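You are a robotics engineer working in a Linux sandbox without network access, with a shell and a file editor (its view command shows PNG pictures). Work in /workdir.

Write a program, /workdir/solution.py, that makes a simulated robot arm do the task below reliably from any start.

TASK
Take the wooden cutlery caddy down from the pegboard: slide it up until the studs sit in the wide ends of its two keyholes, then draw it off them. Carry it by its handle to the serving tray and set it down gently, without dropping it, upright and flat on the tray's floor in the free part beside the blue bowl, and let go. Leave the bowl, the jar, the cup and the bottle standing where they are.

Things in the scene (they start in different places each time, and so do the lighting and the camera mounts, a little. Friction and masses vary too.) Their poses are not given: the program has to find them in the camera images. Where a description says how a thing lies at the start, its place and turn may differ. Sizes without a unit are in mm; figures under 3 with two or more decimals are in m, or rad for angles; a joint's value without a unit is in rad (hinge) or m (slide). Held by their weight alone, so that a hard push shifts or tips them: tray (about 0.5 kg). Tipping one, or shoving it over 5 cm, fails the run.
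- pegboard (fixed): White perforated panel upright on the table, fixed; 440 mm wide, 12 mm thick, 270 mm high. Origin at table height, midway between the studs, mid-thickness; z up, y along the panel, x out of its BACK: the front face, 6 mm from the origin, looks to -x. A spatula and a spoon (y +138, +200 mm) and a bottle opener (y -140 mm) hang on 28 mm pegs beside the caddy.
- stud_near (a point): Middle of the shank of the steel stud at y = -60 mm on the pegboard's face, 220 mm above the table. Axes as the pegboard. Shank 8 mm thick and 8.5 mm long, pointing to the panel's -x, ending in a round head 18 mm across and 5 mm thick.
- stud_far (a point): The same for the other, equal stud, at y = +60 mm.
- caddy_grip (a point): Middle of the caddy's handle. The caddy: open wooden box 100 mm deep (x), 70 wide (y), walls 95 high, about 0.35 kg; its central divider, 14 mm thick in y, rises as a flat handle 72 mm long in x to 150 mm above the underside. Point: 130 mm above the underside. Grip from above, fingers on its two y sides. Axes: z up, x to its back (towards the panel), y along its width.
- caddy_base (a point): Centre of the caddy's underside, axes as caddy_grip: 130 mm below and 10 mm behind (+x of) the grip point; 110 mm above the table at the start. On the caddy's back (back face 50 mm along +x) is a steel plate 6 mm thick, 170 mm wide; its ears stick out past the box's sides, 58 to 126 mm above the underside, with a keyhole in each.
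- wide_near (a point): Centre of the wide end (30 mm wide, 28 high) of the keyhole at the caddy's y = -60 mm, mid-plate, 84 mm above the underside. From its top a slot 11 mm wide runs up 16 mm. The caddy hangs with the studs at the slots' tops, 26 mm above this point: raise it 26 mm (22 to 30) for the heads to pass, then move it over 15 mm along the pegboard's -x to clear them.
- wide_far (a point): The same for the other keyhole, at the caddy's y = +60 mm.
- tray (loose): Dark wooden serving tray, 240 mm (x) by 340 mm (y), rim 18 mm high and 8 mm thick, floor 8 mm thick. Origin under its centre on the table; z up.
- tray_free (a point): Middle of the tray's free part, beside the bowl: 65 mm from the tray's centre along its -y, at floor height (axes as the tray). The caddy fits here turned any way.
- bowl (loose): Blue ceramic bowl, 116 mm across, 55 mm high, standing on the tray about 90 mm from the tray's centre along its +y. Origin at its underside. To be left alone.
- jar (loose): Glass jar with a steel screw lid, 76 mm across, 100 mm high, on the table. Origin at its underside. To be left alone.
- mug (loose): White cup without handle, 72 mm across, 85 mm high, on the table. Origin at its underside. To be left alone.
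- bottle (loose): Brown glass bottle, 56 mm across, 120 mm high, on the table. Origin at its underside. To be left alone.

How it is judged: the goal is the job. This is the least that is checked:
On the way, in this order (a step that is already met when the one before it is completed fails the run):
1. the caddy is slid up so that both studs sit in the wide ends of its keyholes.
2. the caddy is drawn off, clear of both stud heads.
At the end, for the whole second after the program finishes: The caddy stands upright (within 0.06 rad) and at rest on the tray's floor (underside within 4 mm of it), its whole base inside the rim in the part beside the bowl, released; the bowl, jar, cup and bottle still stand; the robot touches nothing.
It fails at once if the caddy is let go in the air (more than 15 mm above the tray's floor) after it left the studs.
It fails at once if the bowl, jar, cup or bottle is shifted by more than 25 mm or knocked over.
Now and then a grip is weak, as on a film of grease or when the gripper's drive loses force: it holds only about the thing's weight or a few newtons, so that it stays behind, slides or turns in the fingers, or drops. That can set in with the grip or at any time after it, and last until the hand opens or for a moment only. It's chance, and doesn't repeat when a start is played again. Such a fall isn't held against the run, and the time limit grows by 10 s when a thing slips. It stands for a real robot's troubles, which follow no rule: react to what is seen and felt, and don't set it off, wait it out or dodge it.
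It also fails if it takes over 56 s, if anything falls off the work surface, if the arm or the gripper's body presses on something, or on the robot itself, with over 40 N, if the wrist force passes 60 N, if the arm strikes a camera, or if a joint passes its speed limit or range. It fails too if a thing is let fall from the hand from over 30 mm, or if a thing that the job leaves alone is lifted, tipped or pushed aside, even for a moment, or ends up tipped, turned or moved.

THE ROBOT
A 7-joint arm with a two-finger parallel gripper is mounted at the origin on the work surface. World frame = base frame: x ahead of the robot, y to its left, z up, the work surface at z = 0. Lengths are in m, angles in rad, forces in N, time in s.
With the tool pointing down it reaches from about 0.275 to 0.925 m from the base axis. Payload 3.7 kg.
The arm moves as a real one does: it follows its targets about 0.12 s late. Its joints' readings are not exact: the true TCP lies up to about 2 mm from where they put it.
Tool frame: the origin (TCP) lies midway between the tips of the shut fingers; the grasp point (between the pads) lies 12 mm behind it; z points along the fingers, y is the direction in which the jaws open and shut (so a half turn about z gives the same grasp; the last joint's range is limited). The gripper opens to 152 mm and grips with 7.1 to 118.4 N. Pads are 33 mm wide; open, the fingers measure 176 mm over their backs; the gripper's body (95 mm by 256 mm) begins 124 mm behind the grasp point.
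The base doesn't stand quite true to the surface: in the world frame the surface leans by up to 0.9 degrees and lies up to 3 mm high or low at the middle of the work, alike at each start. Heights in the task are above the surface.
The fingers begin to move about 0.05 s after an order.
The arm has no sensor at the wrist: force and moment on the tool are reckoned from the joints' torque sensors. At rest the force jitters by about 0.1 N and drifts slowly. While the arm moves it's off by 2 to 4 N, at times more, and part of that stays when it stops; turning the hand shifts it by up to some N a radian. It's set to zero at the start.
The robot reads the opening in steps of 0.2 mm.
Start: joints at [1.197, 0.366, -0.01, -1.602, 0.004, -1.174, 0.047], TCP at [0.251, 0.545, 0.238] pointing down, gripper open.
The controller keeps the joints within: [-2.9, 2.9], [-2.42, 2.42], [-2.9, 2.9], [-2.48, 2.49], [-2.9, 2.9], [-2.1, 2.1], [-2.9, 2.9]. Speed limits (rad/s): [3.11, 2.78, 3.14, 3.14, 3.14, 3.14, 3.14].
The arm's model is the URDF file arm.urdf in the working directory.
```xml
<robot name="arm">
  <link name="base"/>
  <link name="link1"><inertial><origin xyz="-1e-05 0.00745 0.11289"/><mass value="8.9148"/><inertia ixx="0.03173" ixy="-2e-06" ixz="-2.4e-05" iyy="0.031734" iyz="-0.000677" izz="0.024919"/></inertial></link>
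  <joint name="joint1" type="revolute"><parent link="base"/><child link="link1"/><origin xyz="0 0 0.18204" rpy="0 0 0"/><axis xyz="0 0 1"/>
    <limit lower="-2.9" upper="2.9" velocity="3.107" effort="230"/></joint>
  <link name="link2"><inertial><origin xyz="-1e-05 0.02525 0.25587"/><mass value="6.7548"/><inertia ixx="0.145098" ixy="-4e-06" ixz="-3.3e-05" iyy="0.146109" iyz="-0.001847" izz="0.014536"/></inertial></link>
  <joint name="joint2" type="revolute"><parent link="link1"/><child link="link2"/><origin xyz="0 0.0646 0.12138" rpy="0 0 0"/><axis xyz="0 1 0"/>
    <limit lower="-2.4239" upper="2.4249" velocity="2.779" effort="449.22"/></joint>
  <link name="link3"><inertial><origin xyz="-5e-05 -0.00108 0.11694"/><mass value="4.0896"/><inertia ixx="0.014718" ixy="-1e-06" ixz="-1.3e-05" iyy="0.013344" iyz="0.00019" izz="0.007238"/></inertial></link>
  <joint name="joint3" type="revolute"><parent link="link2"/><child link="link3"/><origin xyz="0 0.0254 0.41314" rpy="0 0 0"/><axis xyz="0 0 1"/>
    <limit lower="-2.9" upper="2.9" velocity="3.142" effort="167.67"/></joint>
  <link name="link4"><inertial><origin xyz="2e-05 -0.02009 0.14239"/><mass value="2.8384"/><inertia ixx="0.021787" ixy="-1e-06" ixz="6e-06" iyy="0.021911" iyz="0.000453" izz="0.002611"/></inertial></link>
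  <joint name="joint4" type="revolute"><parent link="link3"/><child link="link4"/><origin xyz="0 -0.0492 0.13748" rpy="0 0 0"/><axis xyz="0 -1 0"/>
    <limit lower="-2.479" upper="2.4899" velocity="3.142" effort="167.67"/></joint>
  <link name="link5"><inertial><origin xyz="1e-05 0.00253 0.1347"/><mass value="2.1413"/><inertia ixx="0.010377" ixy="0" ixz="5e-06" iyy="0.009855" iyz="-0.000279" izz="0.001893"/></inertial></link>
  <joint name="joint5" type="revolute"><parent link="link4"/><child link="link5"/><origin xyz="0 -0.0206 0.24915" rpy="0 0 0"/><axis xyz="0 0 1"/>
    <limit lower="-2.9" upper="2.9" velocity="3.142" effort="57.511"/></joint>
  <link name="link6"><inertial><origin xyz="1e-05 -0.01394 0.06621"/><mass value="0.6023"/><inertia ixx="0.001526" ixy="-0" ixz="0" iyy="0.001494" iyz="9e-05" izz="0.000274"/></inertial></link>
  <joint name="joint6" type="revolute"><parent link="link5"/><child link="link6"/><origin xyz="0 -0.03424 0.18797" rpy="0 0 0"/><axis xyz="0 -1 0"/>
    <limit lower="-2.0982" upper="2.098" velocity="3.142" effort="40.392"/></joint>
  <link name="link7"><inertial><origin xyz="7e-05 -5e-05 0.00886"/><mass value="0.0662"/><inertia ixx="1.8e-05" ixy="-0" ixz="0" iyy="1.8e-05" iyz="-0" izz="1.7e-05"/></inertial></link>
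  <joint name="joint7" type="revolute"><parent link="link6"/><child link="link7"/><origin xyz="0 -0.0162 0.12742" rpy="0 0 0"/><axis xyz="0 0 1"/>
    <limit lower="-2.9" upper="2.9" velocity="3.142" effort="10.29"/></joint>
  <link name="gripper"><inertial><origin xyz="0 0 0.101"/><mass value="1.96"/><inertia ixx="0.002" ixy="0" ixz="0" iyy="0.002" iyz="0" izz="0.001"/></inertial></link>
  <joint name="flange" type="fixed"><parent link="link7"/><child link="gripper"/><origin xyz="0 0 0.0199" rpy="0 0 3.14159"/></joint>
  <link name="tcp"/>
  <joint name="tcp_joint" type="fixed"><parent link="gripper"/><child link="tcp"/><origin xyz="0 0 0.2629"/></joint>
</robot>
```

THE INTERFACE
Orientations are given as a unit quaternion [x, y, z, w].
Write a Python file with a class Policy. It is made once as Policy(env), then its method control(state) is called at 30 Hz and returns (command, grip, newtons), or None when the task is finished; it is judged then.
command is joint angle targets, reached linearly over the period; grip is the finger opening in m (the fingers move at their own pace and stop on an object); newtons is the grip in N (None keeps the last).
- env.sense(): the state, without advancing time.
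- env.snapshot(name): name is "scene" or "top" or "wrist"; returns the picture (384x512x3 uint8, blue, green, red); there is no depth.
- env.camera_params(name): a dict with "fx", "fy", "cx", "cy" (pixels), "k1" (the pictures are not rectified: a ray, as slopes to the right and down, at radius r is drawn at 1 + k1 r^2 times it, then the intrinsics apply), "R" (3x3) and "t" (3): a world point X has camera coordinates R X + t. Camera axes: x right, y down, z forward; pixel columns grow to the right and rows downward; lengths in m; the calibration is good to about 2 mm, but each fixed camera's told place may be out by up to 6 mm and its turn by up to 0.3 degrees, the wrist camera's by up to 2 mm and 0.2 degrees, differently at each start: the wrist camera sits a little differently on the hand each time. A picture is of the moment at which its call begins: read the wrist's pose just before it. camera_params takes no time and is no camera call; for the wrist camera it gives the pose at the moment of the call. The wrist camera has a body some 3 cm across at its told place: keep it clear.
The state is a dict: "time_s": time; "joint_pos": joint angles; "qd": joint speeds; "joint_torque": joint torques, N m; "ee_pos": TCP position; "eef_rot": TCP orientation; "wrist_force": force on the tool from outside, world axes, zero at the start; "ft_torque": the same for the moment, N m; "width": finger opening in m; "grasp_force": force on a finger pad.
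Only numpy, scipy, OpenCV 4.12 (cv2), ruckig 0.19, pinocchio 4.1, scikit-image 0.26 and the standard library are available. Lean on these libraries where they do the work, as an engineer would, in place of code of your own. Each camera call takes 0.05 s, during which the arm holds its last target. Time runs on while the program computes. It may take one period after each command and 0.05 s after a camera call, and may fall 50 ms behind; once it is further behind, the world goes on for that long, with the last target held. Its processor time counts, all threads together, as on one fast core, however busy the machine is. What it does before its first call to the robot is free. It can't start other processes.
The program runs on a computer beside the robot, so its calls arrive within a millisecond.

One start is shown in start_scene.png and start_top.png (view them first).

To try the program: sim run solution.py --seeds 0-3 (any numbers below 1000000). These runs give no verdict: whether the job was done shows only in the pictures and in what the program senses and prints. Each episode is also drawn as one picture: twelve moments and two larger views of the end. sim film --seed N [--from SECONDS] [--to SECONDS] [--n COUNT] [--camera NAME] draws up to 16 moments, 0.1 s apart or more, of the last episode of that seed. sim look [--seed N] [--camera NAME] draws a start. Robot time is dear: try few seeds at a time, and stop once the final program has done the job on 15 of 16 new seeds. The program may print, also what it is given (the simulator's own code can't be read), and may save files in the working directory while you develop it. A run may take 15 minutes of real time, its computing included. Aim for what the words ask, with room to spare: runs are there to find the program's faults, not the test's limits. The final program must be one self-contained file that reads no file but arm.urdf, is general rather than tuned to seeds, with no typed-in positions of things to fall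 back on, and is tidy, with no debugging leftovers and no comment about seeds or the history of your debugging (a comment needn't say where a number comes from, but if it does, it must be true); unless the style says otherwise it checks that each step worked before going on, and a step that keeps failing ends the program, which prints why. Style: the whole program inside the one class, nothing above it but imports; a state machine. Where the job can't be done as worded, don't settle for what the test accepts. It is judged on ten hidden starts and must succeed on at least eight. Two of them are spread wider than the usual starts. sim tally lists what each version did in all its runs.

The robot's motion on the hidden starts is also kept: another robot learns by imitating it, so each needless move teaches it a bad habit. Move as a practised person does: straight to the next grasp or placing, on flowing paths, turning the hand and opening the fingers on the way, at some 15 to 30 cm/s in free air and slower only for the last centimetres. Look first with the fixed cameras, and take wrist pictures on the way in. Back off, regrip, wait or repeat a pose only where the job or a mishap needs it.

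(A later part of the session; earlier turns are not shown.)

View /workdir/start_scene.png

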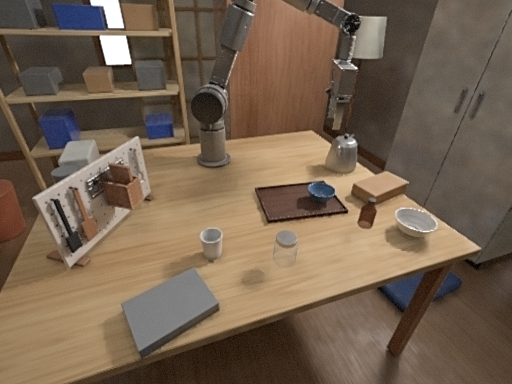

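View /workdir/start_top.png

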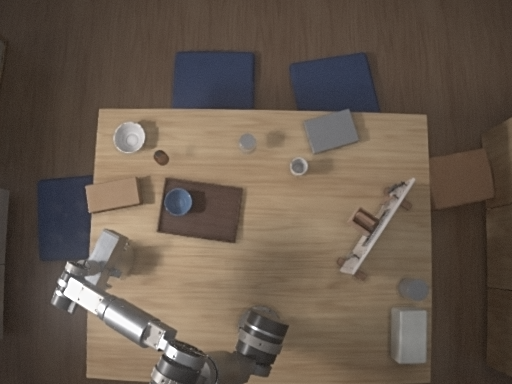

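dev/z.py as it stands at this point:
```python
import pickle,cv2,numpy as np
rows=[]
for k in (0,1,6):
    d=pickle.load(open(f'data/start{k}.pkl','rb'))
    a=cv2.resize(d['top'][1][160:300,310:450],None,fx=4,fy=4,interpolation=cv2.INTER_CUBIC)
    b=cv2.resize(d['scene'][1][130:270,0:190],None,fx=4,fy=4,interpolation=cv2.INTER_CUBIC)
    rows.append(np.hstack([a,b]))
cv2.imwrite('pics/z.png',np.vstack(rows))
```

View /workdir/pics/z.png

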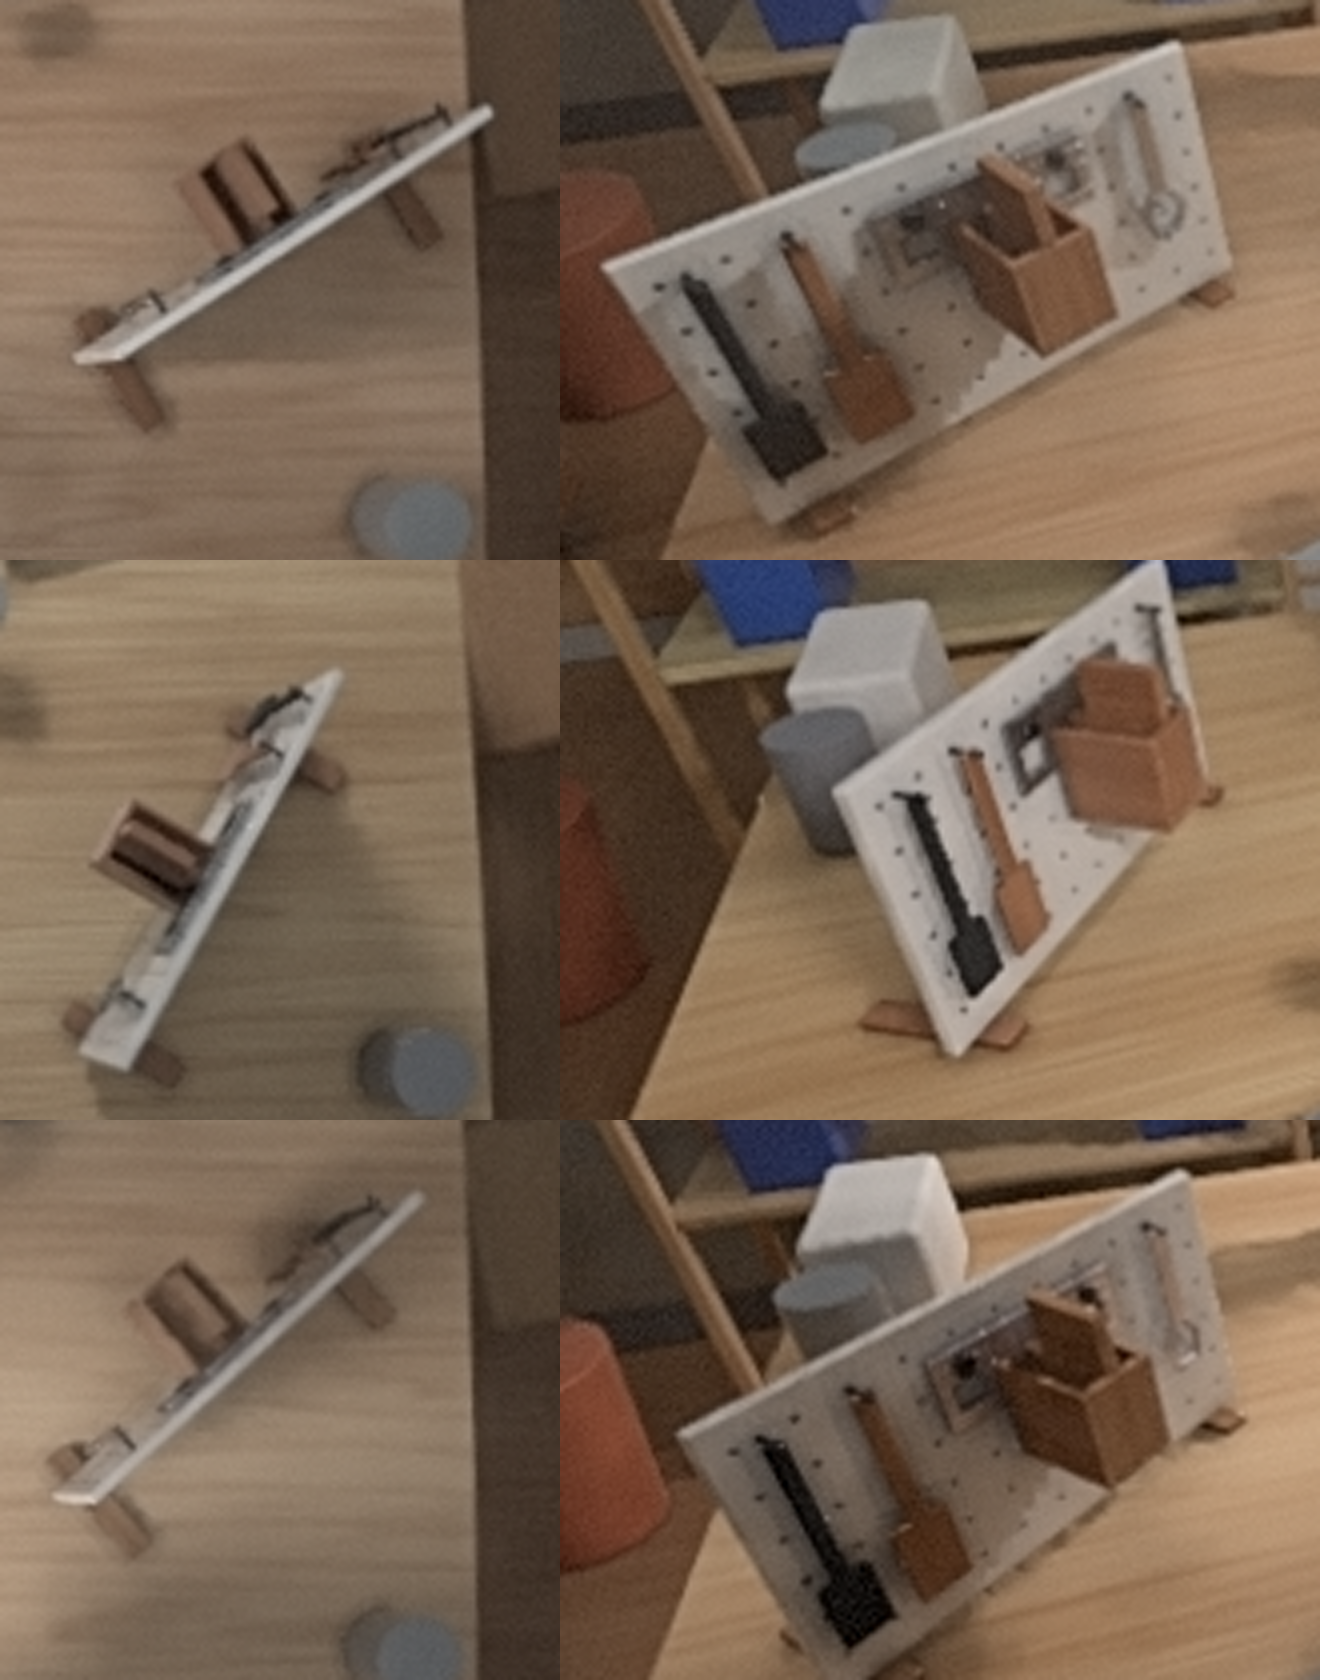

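```bash
cd /workdir; cat > dev/v0.py <<'E'
import pickle,cv2,numpy as np,time
def project(c,X):
    P=X@c['R'].T+c['t']; u=P[...,:2]/P[...,2:]
    u=u*(1+c['k1']*(u*u).sum(-1,keepdims=True))
    return u*[c['fx'],c['fy']]+[c['cx'],c['cy']]
def ortho(c,im,z,xs,ys):
    X=np.stack(np.broadcast_arrays(xs[:,None],ys[None,:],z),-1)
    return cv2.remap(im,project(c,X).astype(np.float32),None,cv2.INTER_LINEAR)
def load(k): return pickle.load(open(f'/workdir/data/start{k}.pkl','rb'))
def find_board(c,im):
    xs=np.arange(0.0,1.0,.004); ys=np.arange(-.9,.9,.004)
    o=ortho(c,im,.27,xs,ys).astype(np.float32)
    w=o[...,0]  # blue
    w=np.clip(2*o.min(-1)-o.max(-1),0,None)
    r=cv2.morphologyEx(w,cv2.MORPH_TOPHAT,np.ones((11,11)))
    return o,w,r
if __name__=='__main__':
    rows=[]
    for k in (0,1,6,14):
        o,w,r=find_board(*load(k)['top'])
        rows.append(np.hstack([o]+[cv2.cvtColor(a,cv2.COLOR_GRAY2BGR) for a in (w,r*2)]))
    cv2.imwrite('pics/z.png',np.vstack(rows).clip(0,255).astype(np.uint8))
    for k in range(16):
        c,im=load(k)['top']
        f=lambda X,h=2:(lambda p:im[p[1]-h:p[1]+h+1,p[0]-h:p[0]+h+1].mean((0,1)).round())(project(c,np.array(X)).astype(int))
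        print(k,f([.25,-.1,0]),f([.9,.2,0]))
E
python dev/v0.py
```

View /workdir/pics/z.png

```text
0 [ 85. 102. 122.] [115. 140. 169.]
1 [100. 125. 145.] [132. 160. 183.]
2 [109. 132. 152.] [121. 148. 173.]
3 [ 97. 119. 138.] [126. 153. 177.]
4 [101. 121. 141.] [120. 146. 172.]
5 [107. 129. 146.] [128. 154. 174.]
6 [128. 154. 179.] [123. 148. 172.]
7 [ 86. 105. 123.] [121. 148. 175.]
8 [ 85. 103. 121.] [125. 151. 178.]
9 [107. 130. 156.] [127. 153. 182.]
10 [ 82. 103. 124.] [119. 145. 171.]
11 [104. 129. 155.] [120. 149. 178.]
12 [101. 122. 142.] [128. 152. 176.]
13 [103. 126. 146.] [124. 149. 172.]
14 [100. 121. 140.] [126. 150. 171.]
15 [105. 127. 145.] [129. 152. 172.]
```

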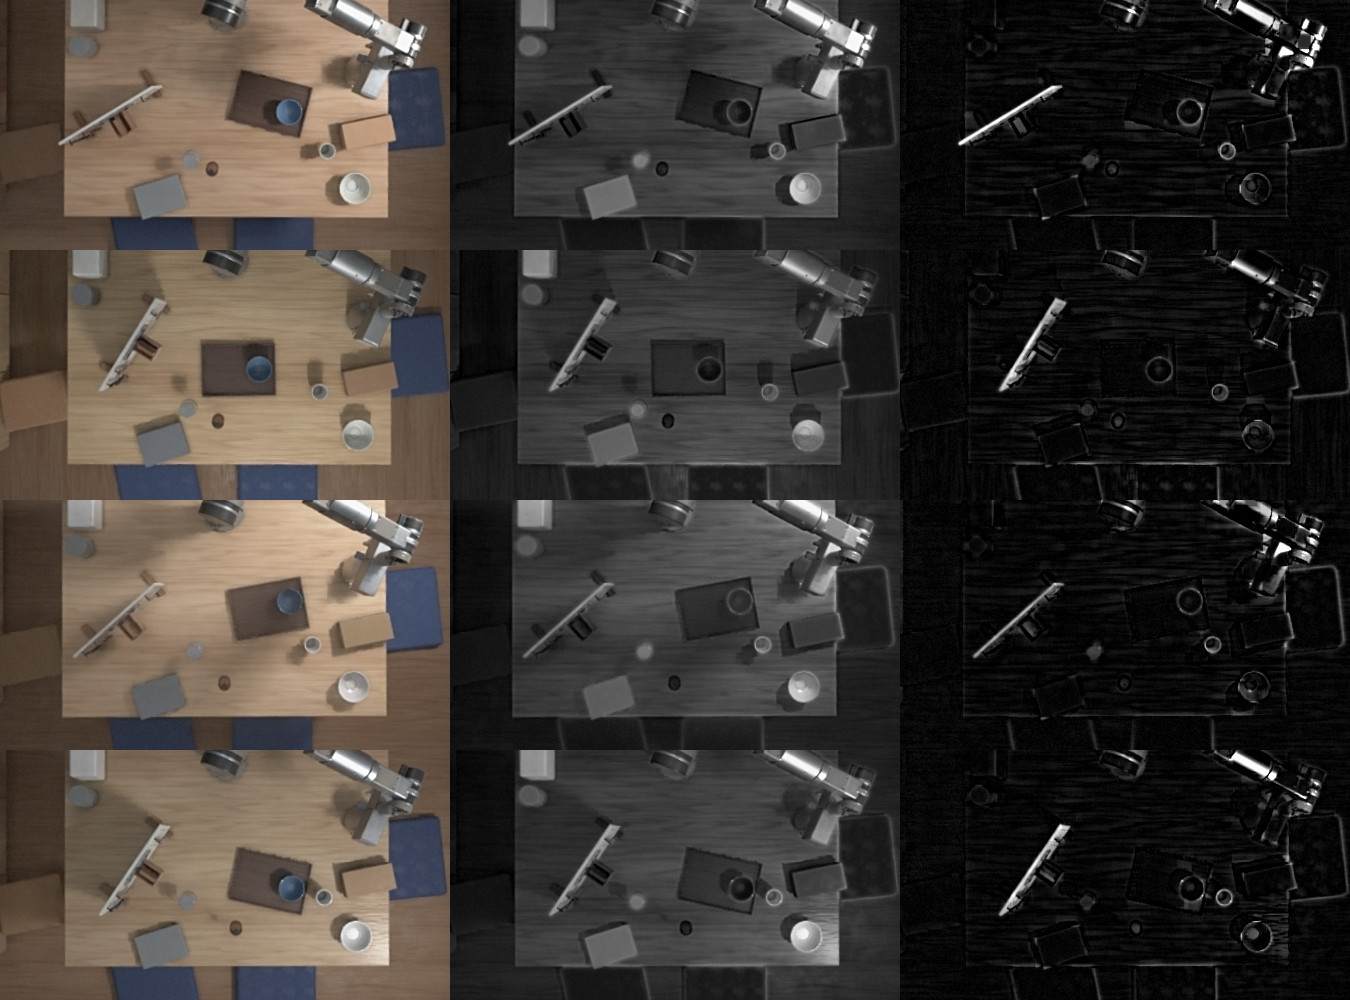

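```bash
cd /workdir; cat > dev/v1.py <<'E'
from v0 import *
from scipy.spatial.transform import Rotation as Rot
def pose(x,y,z,yaw):
    T=np.eye(4); T[:3,:3]=Rot.from_euler('z',yaw).as_matrix(); T[:3,3]=x,y,z; return T
def coarse(c,im):
    xs=np.arange(0.0,1.0,.004); ys=np.arange(-.9,.9,.004)
    o,w,r=find_board(c,im)
    n,l,st,_=cv2.connectedComponentsWithStats((r>25).astype(np.uint8))
    out=[]
    for i in range(1,n):
        if st[i,4]<150: continue
        p=np.argwhere(l==i)*.004+[xs[0],ys[0]]
        m=p.mean(0); _,s,V=np.linalg.svd(p-m,full_matrices=False)
        a=(p-m)@V.T
        out.append((np.ptp(a[:,0]),a[:,1].std(),m+V[0]*(a[:,0].max()+a[:,0].min())/2,V[0]))
    return out
if __name__=='__main__':
  for k in range(16):
    print(k,[(round(a,3),round(b,4),m.round(3),round(np.degrees(np.arctan(v[1]/v[0])))) for a,b,m,v in coarse(*load(k)['top']) if a>.2])
  # rectified board face
  ims=[]
  for k in (0,4,10,15):
    d=load(k)
    a,b,m,v=min(coarse(*d['top']),key=lambda e:e[1]/e[0]**2)
    v=v*np.sign(v[0]); 
    s=np.arange(-.3,.3,.001); z=np.arange(.32,-.03,-.001)
    X=np.zeros((len(z),len(s),3)); X[...,:2]=m+s[None,:,None]*v; X[...,2]=z[:,None]
    im=cv2.remap(d['scene'][1],project(d['scene'][0],X).astype(np.float32),None,cv2.INTER_CUBIC)
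    ims.append(im)
  cv2.imwrite('pics/z.png',np.vstack([np.hstack(ims[:2]),np.hstack(ims[2:])]))
E
python dev/v1.py
```

View /workdir/pics/z.png

```text
0 [(np.float64(0.216), np.float64(0.015), array([0.064, 0.54 ]), 61), (np.float64(0.476), np.float64(0.0089), array([ 0.457, -0.462]), -59)]
1 [(np.float64(0.244), np.float64(0.0129), array([0.063, 0.456]), 65), (np.float64(0.447), np.float64(0.0136), array([ 0.38 , -0.377]), -33), (np.float64(0.257), np.float64(0.0271), array([0.562, 0.8  ]), -67), (np.float64(0.332), np.float64(0.0034), array([0.851, 0.206]), -90)]
2 [(np.float64(0.472), np.float64(0.0329), array([0.1  , 0.554]), 64), (np.float64(0.231), np.float64(0.0077), array([0.452, 0.661]), 9), (np.float64(0.468), np.float64(0.008), array([ 0.494, -0.353]), -56), (np.float64(0.32), np.float64(0.0036), array([0.867, 0.2  ]), 90)]
3 [(np.float64(0.297), np.float64(0.0153), array([0.051, 0.486]), 69), (np.float64(0.452), np.float64(0.0136), array([ 0.39 , -0.415]), -43), (np.float64(0.304), np.float64(0.0031), array([0.86 , 0.196]), 90)]
4 [(np.float64(0.273), np.float64(0.0158), array([0.052, 0.485]), 69), (np.float64(0.466), np.float64(0.0065), array([ 0.518, -0.352]), -57), (np.float64(0.324), np.float64(0.003), array([0.851, 0.186]), 89)]
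5 [(np.float64(0.267), np.float64(0.014), array([0.08 , 0.499]), 63), (np.float64(0.312), np.float64(0.0142), array([0.428, 0.872]), 1), (np.float64(0.47), np.float64(0.0113), array([ 0.435, -0.444]), -52), (np.float64(0.254), np.float64(0.0105), array([0.463, 0.655]), 7), (np.float64(0.316), np.float64(0.0031), array([0.857, 0.198]), 90)]
6 [(np.float64(0.371), np.float64(0.0184), array([0.06 , 0.609]), 71), (np.float64(0.366), np.float64(0.0417), array([0.392, 0.828]), 28), (np.float64(0.466), np.float64(0.0082), array([ 0.475, -0.433]), -49), (np.float64(0.207), np.float64(0.006), array([0.452, 0.648]), 11)]
7 [(np.float64(0.31), np.float64(0.0186), array([0.053, 0.489]), 69), (np.float64(0.453), np.float64(0.0097), array([ 0.382, -0.331]), -53), (np.float64(0.319), np.float64(0.0221), array([0.424, 0.856]), -2)]
8 [(np.float64(0.309), np.float64(0.0183), array([0.047, 0.493]), 68), (np.float64(0.455), np.float64(0.0121), array([ 0.466, -0.346]), -38), (np.float64(0.324), np.float64(0.0026), array([0.861, 0.19 ]), 89)]
9 [(np.float64(0.47), np.float64(0.0209), array([0.103, 0.552]), 67), (np.float64(0.448), np.float64(0.0112), array([ 0.438, -0.326]), -38), (np.float64(0.217), np.float64(0.008), array([0.461, 0.655]), 11), (np.float64(0.348), np.float64(0.0024), array([0.866, 0.19 ]), 90)]
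10 [(np.float64(0.305), np.float64(0.0164), array([0.047, 0.5  ]), 69), (np.float64(0.472), np.float64(0.0095), array([ 0.457, -0.467]), -56), (np.float64(0.214), np.float64(0.0068), array([0.456, 0.656]), 11)]
11 [(np.float64(0.282), np.float64(0.0147), array([0.05 , 0.484]), 66), (np.float64(0.451), np.float64(0.009), array([ 0.379, -0.337]), -58), (np.float64(0.384), np.float64(0.048), array([0.459, 0.834]), -25), (np.float64(0.271), np.float64(0.0123), array([0.471, 0.652]), 5), (np.float64(0.312), np.float64(0.0034), array([0.848, 0.196]), -90)]
12 [(np.float64(0.436), np.float64(0.0141), array([0.1 , 0.53]), 63), (np.float64(0.324), np.float64(0.0923), array([0.488, 0.776]), -68), (np.float64(0.467), np.float64(0.0102), array([ 0.489, -0.411]), -55), (np.float64(0.332), np.float64(0.003), array([0.863, 0.198]), 89)]
13 [(np.float64(0.304), np.float64(0.0152), array([0.066, 0.497]), 65), (np.float64(0.457), np.float64(0.0074), array([ 0.544, -0.348]), -52), (np.float64(0.316), np.float64(0.0027), array([0.869, 0.198]), 90)]
14 [(np.float64(0.417), np.float64(0.0147), array([0.084, 0.547]), 62), (np.float64(0.455), np.float64(0.0124), array([ 0.479, -0.367]), -35), (np.float64(0.212), np.float64(0.0079), array([0.45 , 0.657]), 10), (np.float64(0.316), np.float64(0.0025), array([0.857, 0.206]), -90)]
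15 [(np.float64(0.413), np.float64(0.0146), array([0.099, 0.542]), 63), (np.float64(0.468), np.float64(0.0089), array([ 0.437, -0.437]), -58), (np.float64(0.316), np.float64(0.0028), array([0.855, 0.202]), -90)]
```

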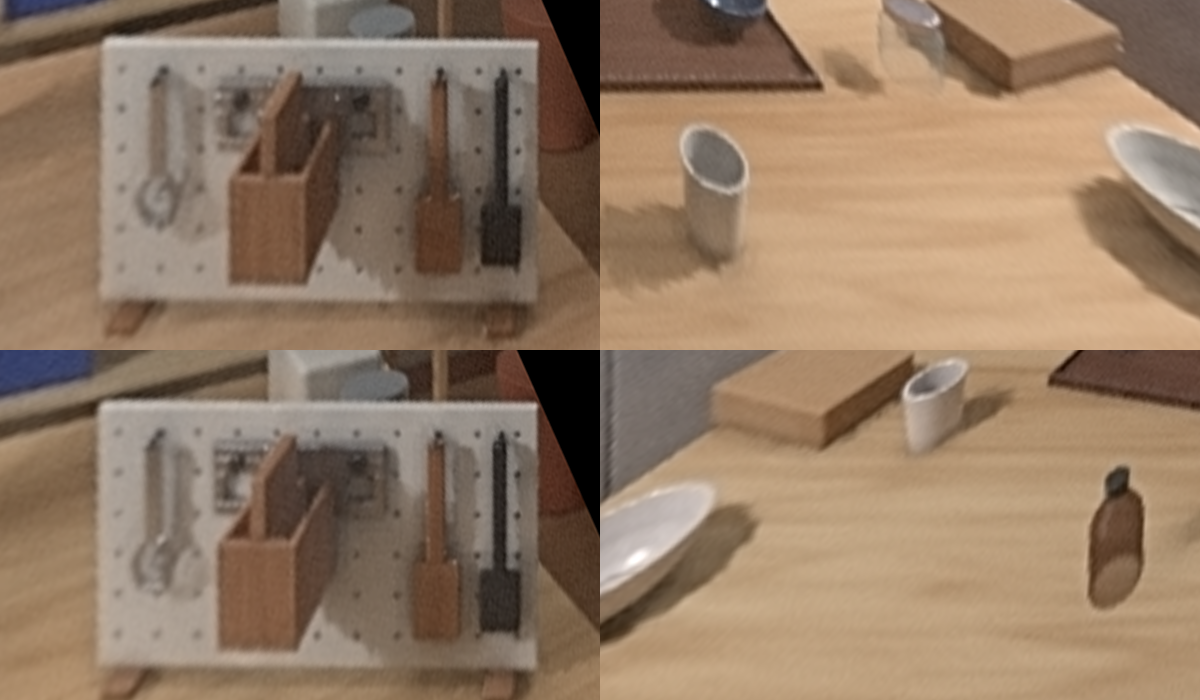

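```bash
cd /workdir; cat > dev/explore.py <<'E'
import pickle, os, numpy as np, cv2, pinocchio as pin
from scipy.spatial.transform import Rotation as Rot
from scipy.interpolate import BSpline
def project(c,X):
    P=X@c['R'].T+c['t']; u=P[...,:2]/P[...,2:]
    u=u*(1+c['k1']*(u*u).sum(-1,keepdims=True))
    return u*[c['fx'],c['fy']]+[c['cx'],c['cy']]
class Policy:
    def __init__(self, env):
        self.env=env; self.m=pin.buildModelFromUrdf('arm.urdf'); self.d=self.m.createData(); self.f=self.m.getFrameId('tcp')
        self.g=self.run(); self.log=[]; self.pics=[]
    def ik(self,p):
        R=Rot.from_euler('z',p[3]).as_matrix()@np.diag([1.,-1,-1]); q=self.q.copy()
        for _ in range(4):
            pin.framesForwardKinematics(self.m,self.d,q); M=self.d.oMf[self.f]
            e=np.r_[p[:3]-M.translation,pin.log3(R@M.rotation.T)]
            J=pin.computeFrameJacobian(self.m,self.d,q,self.f,pin.LOCAL_WORLD_ALIGNED)
            J[:,2]=0
            q+=J.T@np.linalg.solve(J@J.T+1e-6*np.eye(6),e)
        self.q=q; self.p=p; return q
    def snap(self,n='wrist'):
        s=self.env.sense(); c=self.env.camera_params(n); im=self.env.snapshot(n); self.pics.append((n,s,c,im)); return c,im
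    def control(self,s):
        self.s=s
        r=next(self.g,None)
        if r is None:
            k=len([f for f in os.listdir('/workdir/data') if f.startswith('ex')])
            pickle.dump((self.log,self.pics,self.board),open(f'/workdir/data/ex{k}.pkl','wb'))
        else: self.log.append((s,self.p.copy()))
        return r
    def run(self):
        self.q=self.s['joint_pos'].copy()
        c,im=self.snap('top'); self.snap('scene')
        xs=np.arange(0.0,1.0,.004); ys=np.arange(-.9,0,.004)
        X=np.stack(np.broadcast_arrays(xs[:,None],ys[None,:],.27),-1)
        o=cv2.remap(im,project(c,X).astype(np.float32),None,cv2.INTER_LINEAR).astype(np.float32)
        r=cv2.morphologyEx(np.clip(2*o.min(-1)-o.max(-1),0,None),cv2.MORPH_TOPHAT,np.ones((11,11)))
        n,l,st,_=cv2.connectedComponentsWithStats((r>25).astype(np.uint8))
        i=1+st[1:,4].argmax(); p=np.argwhere(l==i)*.004+[xs[0],ys[0]]
        m=p.mean(0); V=np.linalg.svd(p-m,full_matrices=False)[2]; v=V[0]*np.sign(V[0,0]); a=(p-m)@v
        bx=np.array([v[1],-v[0]]); o=m+v*(a.max()-.24)+bx*.004; yaw=np.arctan2(bx[1],bx[0]); self.board=(o,yaw); print(o,yaw)
        R=Rot.from_quat(self.s['eef_rot']).as_matrix()
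        p0=np.r_[self.s['ee_pos'],np.arctan2(R[1,0],R[0,0])]
        g=np.r_[o-bx*.074,.232,yaw]
        C=np.array([p0,p0*.7+g*.3+[.15,0,.08,0],g+np.r_[-bx*.12,.13,0],g+[0,0,.12,0],g+[0,0,.06,0],g])
        sp=BSpline([0,0,0,0,1/3,2/3,1,1,1,1],C,3); P=sp(np.linspace(0,1,400)); L=np.r_[0,np.linalg.norm(np.diff(P[:,:3],axis=0),axis=1).cumsum()]
        s=0;v=0;t=self.env.sense()['time_s']; marks=[.9,.75,.6,.45,.3,.22,.16,.12,.08,.05,.02]
        while s<L[-1]-1e-4:
            if marks and L[-1]-s<marks[0]: marks.pop(0); self.snap()
            now=self.env.sense()['time_s']; dt=max(now-t,1/30); t=now
            v=min(v+.6*dt,.28,.01+np.sqrt(.3*(L[-1]-s))); s=min(s+v*dt,L[-1])
            yield self.ik(np.array([np.interp(s,L,P[:,i]) for i in range(4)])),.07,40
        for _ in range(15): yield self.q,.07,40
        self.snap(); self.snap('top'); self.snap('scene')
E
sim run dev/explore.py --seeds 0-2; cat > dev/z.py <<'E'
import pickle,cv2,numpy as np
log,pics,b=pickle.load(open('data/ex0.pkl','rb'))
w=[p[3] for p in pics if p[0]=='wrist']
cv2.imwrite('pics/z.png',np.vstack([np.hstack(w[i:i+4]) for i in (0,4,8)]))
for s,p in log[::6]: print(round(s['time_s'],2),s['ee_pos'].round(4),p.round(4),s['wrist_force'].round(1),s['width'],s['joint_pos'].round(2))
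E
python dev/z.py
```

View /workdir/pics/z.png

```text
seed 0: ran (7.1 s)
  peaks (forces smoothed over 0.04 s; joint_speed as a share of its limit): {'wrist_N': 3.75, 'joint_speed': 0.24}
  printed:
    [ 0.45266054 -0.46211804] -2.6020862734189496
seed 1: ran (6.53 s)
  peaks (forces smoothed over 0.04 s; joint_speed as a share of its limit): {'wrist_N': 3.1, 'joint_speed': 0.22}
  printed:
    [ 0.36417685 -0.37098184] -2.1380810469534115
seed 2: ran (6.77 s)
  peaks (forces smoothed over 0.04 s; joint_speed as a share of its limit): {'wrist_N': 3.5, 'joint_speed': 0.27}
  printed:
    [ 0.48748035 -0.35054802] -2.557444914755067
seed 0 drawn, picture: /workdir/pics/film_19_0.png
seed 1 drawn, picture: /workdir/pics/film_19_1.png
seed 2 drawn, picture: /workdir/pics/film_19_2.png
3 run
0.0 [0.2508 0.5445 0.2377] [0.2512 0.544  0.2379 1.1371] [0. 0. 0.] 0.152442 [ 1.2   0.37 -0.01 -1.6   0.   -1.17  0.05]
0.3 [0.2518 0.5435 0.2377] [0.2617 0.53   0.2421 1.0831] [-1.   2.6 -0.3] 0.12798 [ 1.19  0.37 -0.01 -1.6   0.   -1.17  0.05]
0.5 [0.2664 0.5243 0.2429] [0.2854 0.4966 0.2518 0.9529] [-1.9  2.3 -0.6] 0.08326800000000001 [ 1.16  0.34 -0.01 -1.62  0.   -1.17  0.09]
0.7 [0.294  0.4869 0.2551] [0.315  0.4507 0.2642 0.7704] [-2.   0.6 -1.6] 0.070146 [ 1.09  0.3  -0.01 -1.66  0.   -1.18  0.17]
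0.95 [0.329  0.4305 0.27  ] [0.3484 0.3909 0.2788 0.5281] [-2.3  2.1 -0.5] 0.069984 [ 0.98  0.24 -0.01 -1.7   0.   -1.2   0.29]
1.15 [0.3559 0.3806 0.2823] [0.3722 0.3414 0.2898 0.3233] [-2.5  1.4 -1.2] 0.069984 [ 0.88  0.2  -0.01 -1.72  0.   -1.21  0.4 ]
1.4 [0.3829 0.3214 0.295 ] [0.3978 0.2774 0.3025 0.0548] [-4.2  3.3 -0.4] 0.069984 [ 0.77  0.15 -0.01 -1.75  0.   -1.23  0.53]
1.6 [0.4036 0.2666 0.3053] [ 0.4148  0.2249  0.3117 -0.169 ] [-3.5  1.2 -0.4] 0.069984 [ 0.65  0.12 -0.01 -1.76  0.   -1.25  0.64]
1.8 [0.4202 0.2133 0.3145] [ 0.4318  0.1578  0.3221 -0.458 ] [-5.1  2.6 -1. ] 0.069984 [ 0.54  0.09 -0.01 -1.77  0.   -1.27  0.76]
2.05 [0.4361 0.147  0.3243] [ 0.4418  0.1031  0.3294 -0.6949] [-4.5  2.2 -0.8] 0.069984 [ 0.4   0.07 -0.01 -1.78  0.   -1.29  0.9 ]
2.25 [0.4442 0.0905 0.3304] [ 0.4486  0.0479  0.3358 -0.9347] [-4.5  5.4  0. ] 0.069984 [ 0.27  0.05 -0.01 -1.78  0.   -1.31  1.02]
2.5 [0.447  0.0243 0.3342] [ 0.4528 -0.0217  0.3427 -1.2349] [-6.5  6.8 -1.2] 0.069984 [ 0.13  0.05 -0.01 -1.77  0.   -1.32  1.16]
2.7 [ 0.4498 -0.0343  0.3414] [ 0.4529 -0.0775  0.3472 -1.471 ] [-5.7  6.5 -0.5] 0.069984 [-0.    0.05 -0.01 -1.76  0.   -1.34  1.28]
2.95 [ 0.4487 -0.1014  0.35  ] [ 0.4496 -0.1473  0.3519 -1.7504] [-5.8  7.9  0.2] 0.069984 [-0.15  0.06 -0.01 -1.73  0.   -1.35  1.42]
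3.15 [ 0.4454 -0.1585  0.3537] [ 0.4414 -0.2152  0.3543 -1.9886] [-4.   7.6 -0.4] 0.069984 [-0.27  0.08 -0.01 -1.7   0.   -1.36  1.52]
3.4 [ 0.4362 -0.2238  0.3552] [ 0.4256 -0.2718  0.3495 -2.1258] [-3.9  6.6  0.9] 0.069984 [-0.41  0.11 -0.01 -1.66  0.   -1.37  1.6 ]
3.7 [ 0.416  -0.2835  0.3461] [ 0.4076 -0.3029  0.3192 -2.1381] [-2.7  8.3  2. ] 0.069984 [-0.53  0.13 -0.01 -1.65  0.   -1.35  1.59]
3.95 [ 0.4055 -0.3049  0.3105] [ 0.4043 -0.308   0.2809 -2.1381] [-3.5  6.7  2.2] 0.069984 [-0.58  0.16 -0.01 -1.71  0.   -1.27  1.55]
4.2 [ 0.404  -0.3076  0.2734] [ 0.404  -0.3085  0.2524 -2.1381] [-3.9  6.   0.7] 0.069984 [-0.58  0.18 -0.01 -1.77  0.   -1.19  1.55]
4.45 [ 0.4044 -0.308   0.2464] [ 0.4039 -0.3086  0.235  -2.1381] [-3.7  5.8  0.4] 0.069984 [-0.58  0.2  -0.01 -1.81  0.   -1.13  1.54]
4.65 [ 0.404  -0.3079  0.2337] [ 0.4039 -0.3086  0.232  -2.1381] [-4.1  6.4  1.1] 0.069984 [-0.58  0.22 -0.01 -1.82  0.   -1.1   1.54]
4.85 [ 0.404  -0.3086  0.2322] [ 0.4039 -0.3086  0.232  -2.1381] [-3.7  7.5  2. ] 0.069984 [-0.58  0.22 -0.01 -1.82  0.   -1.1   1.54]
5.05 [ 0.4041 -0.3086  0.2322] [ 0.4039 -0.3086  0.232  -2.1381] [-3.8  7.4  1.9] 0.069984 [-0.58  0.22 -0.01 -1.82  0.   -1.1   1.54]
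```

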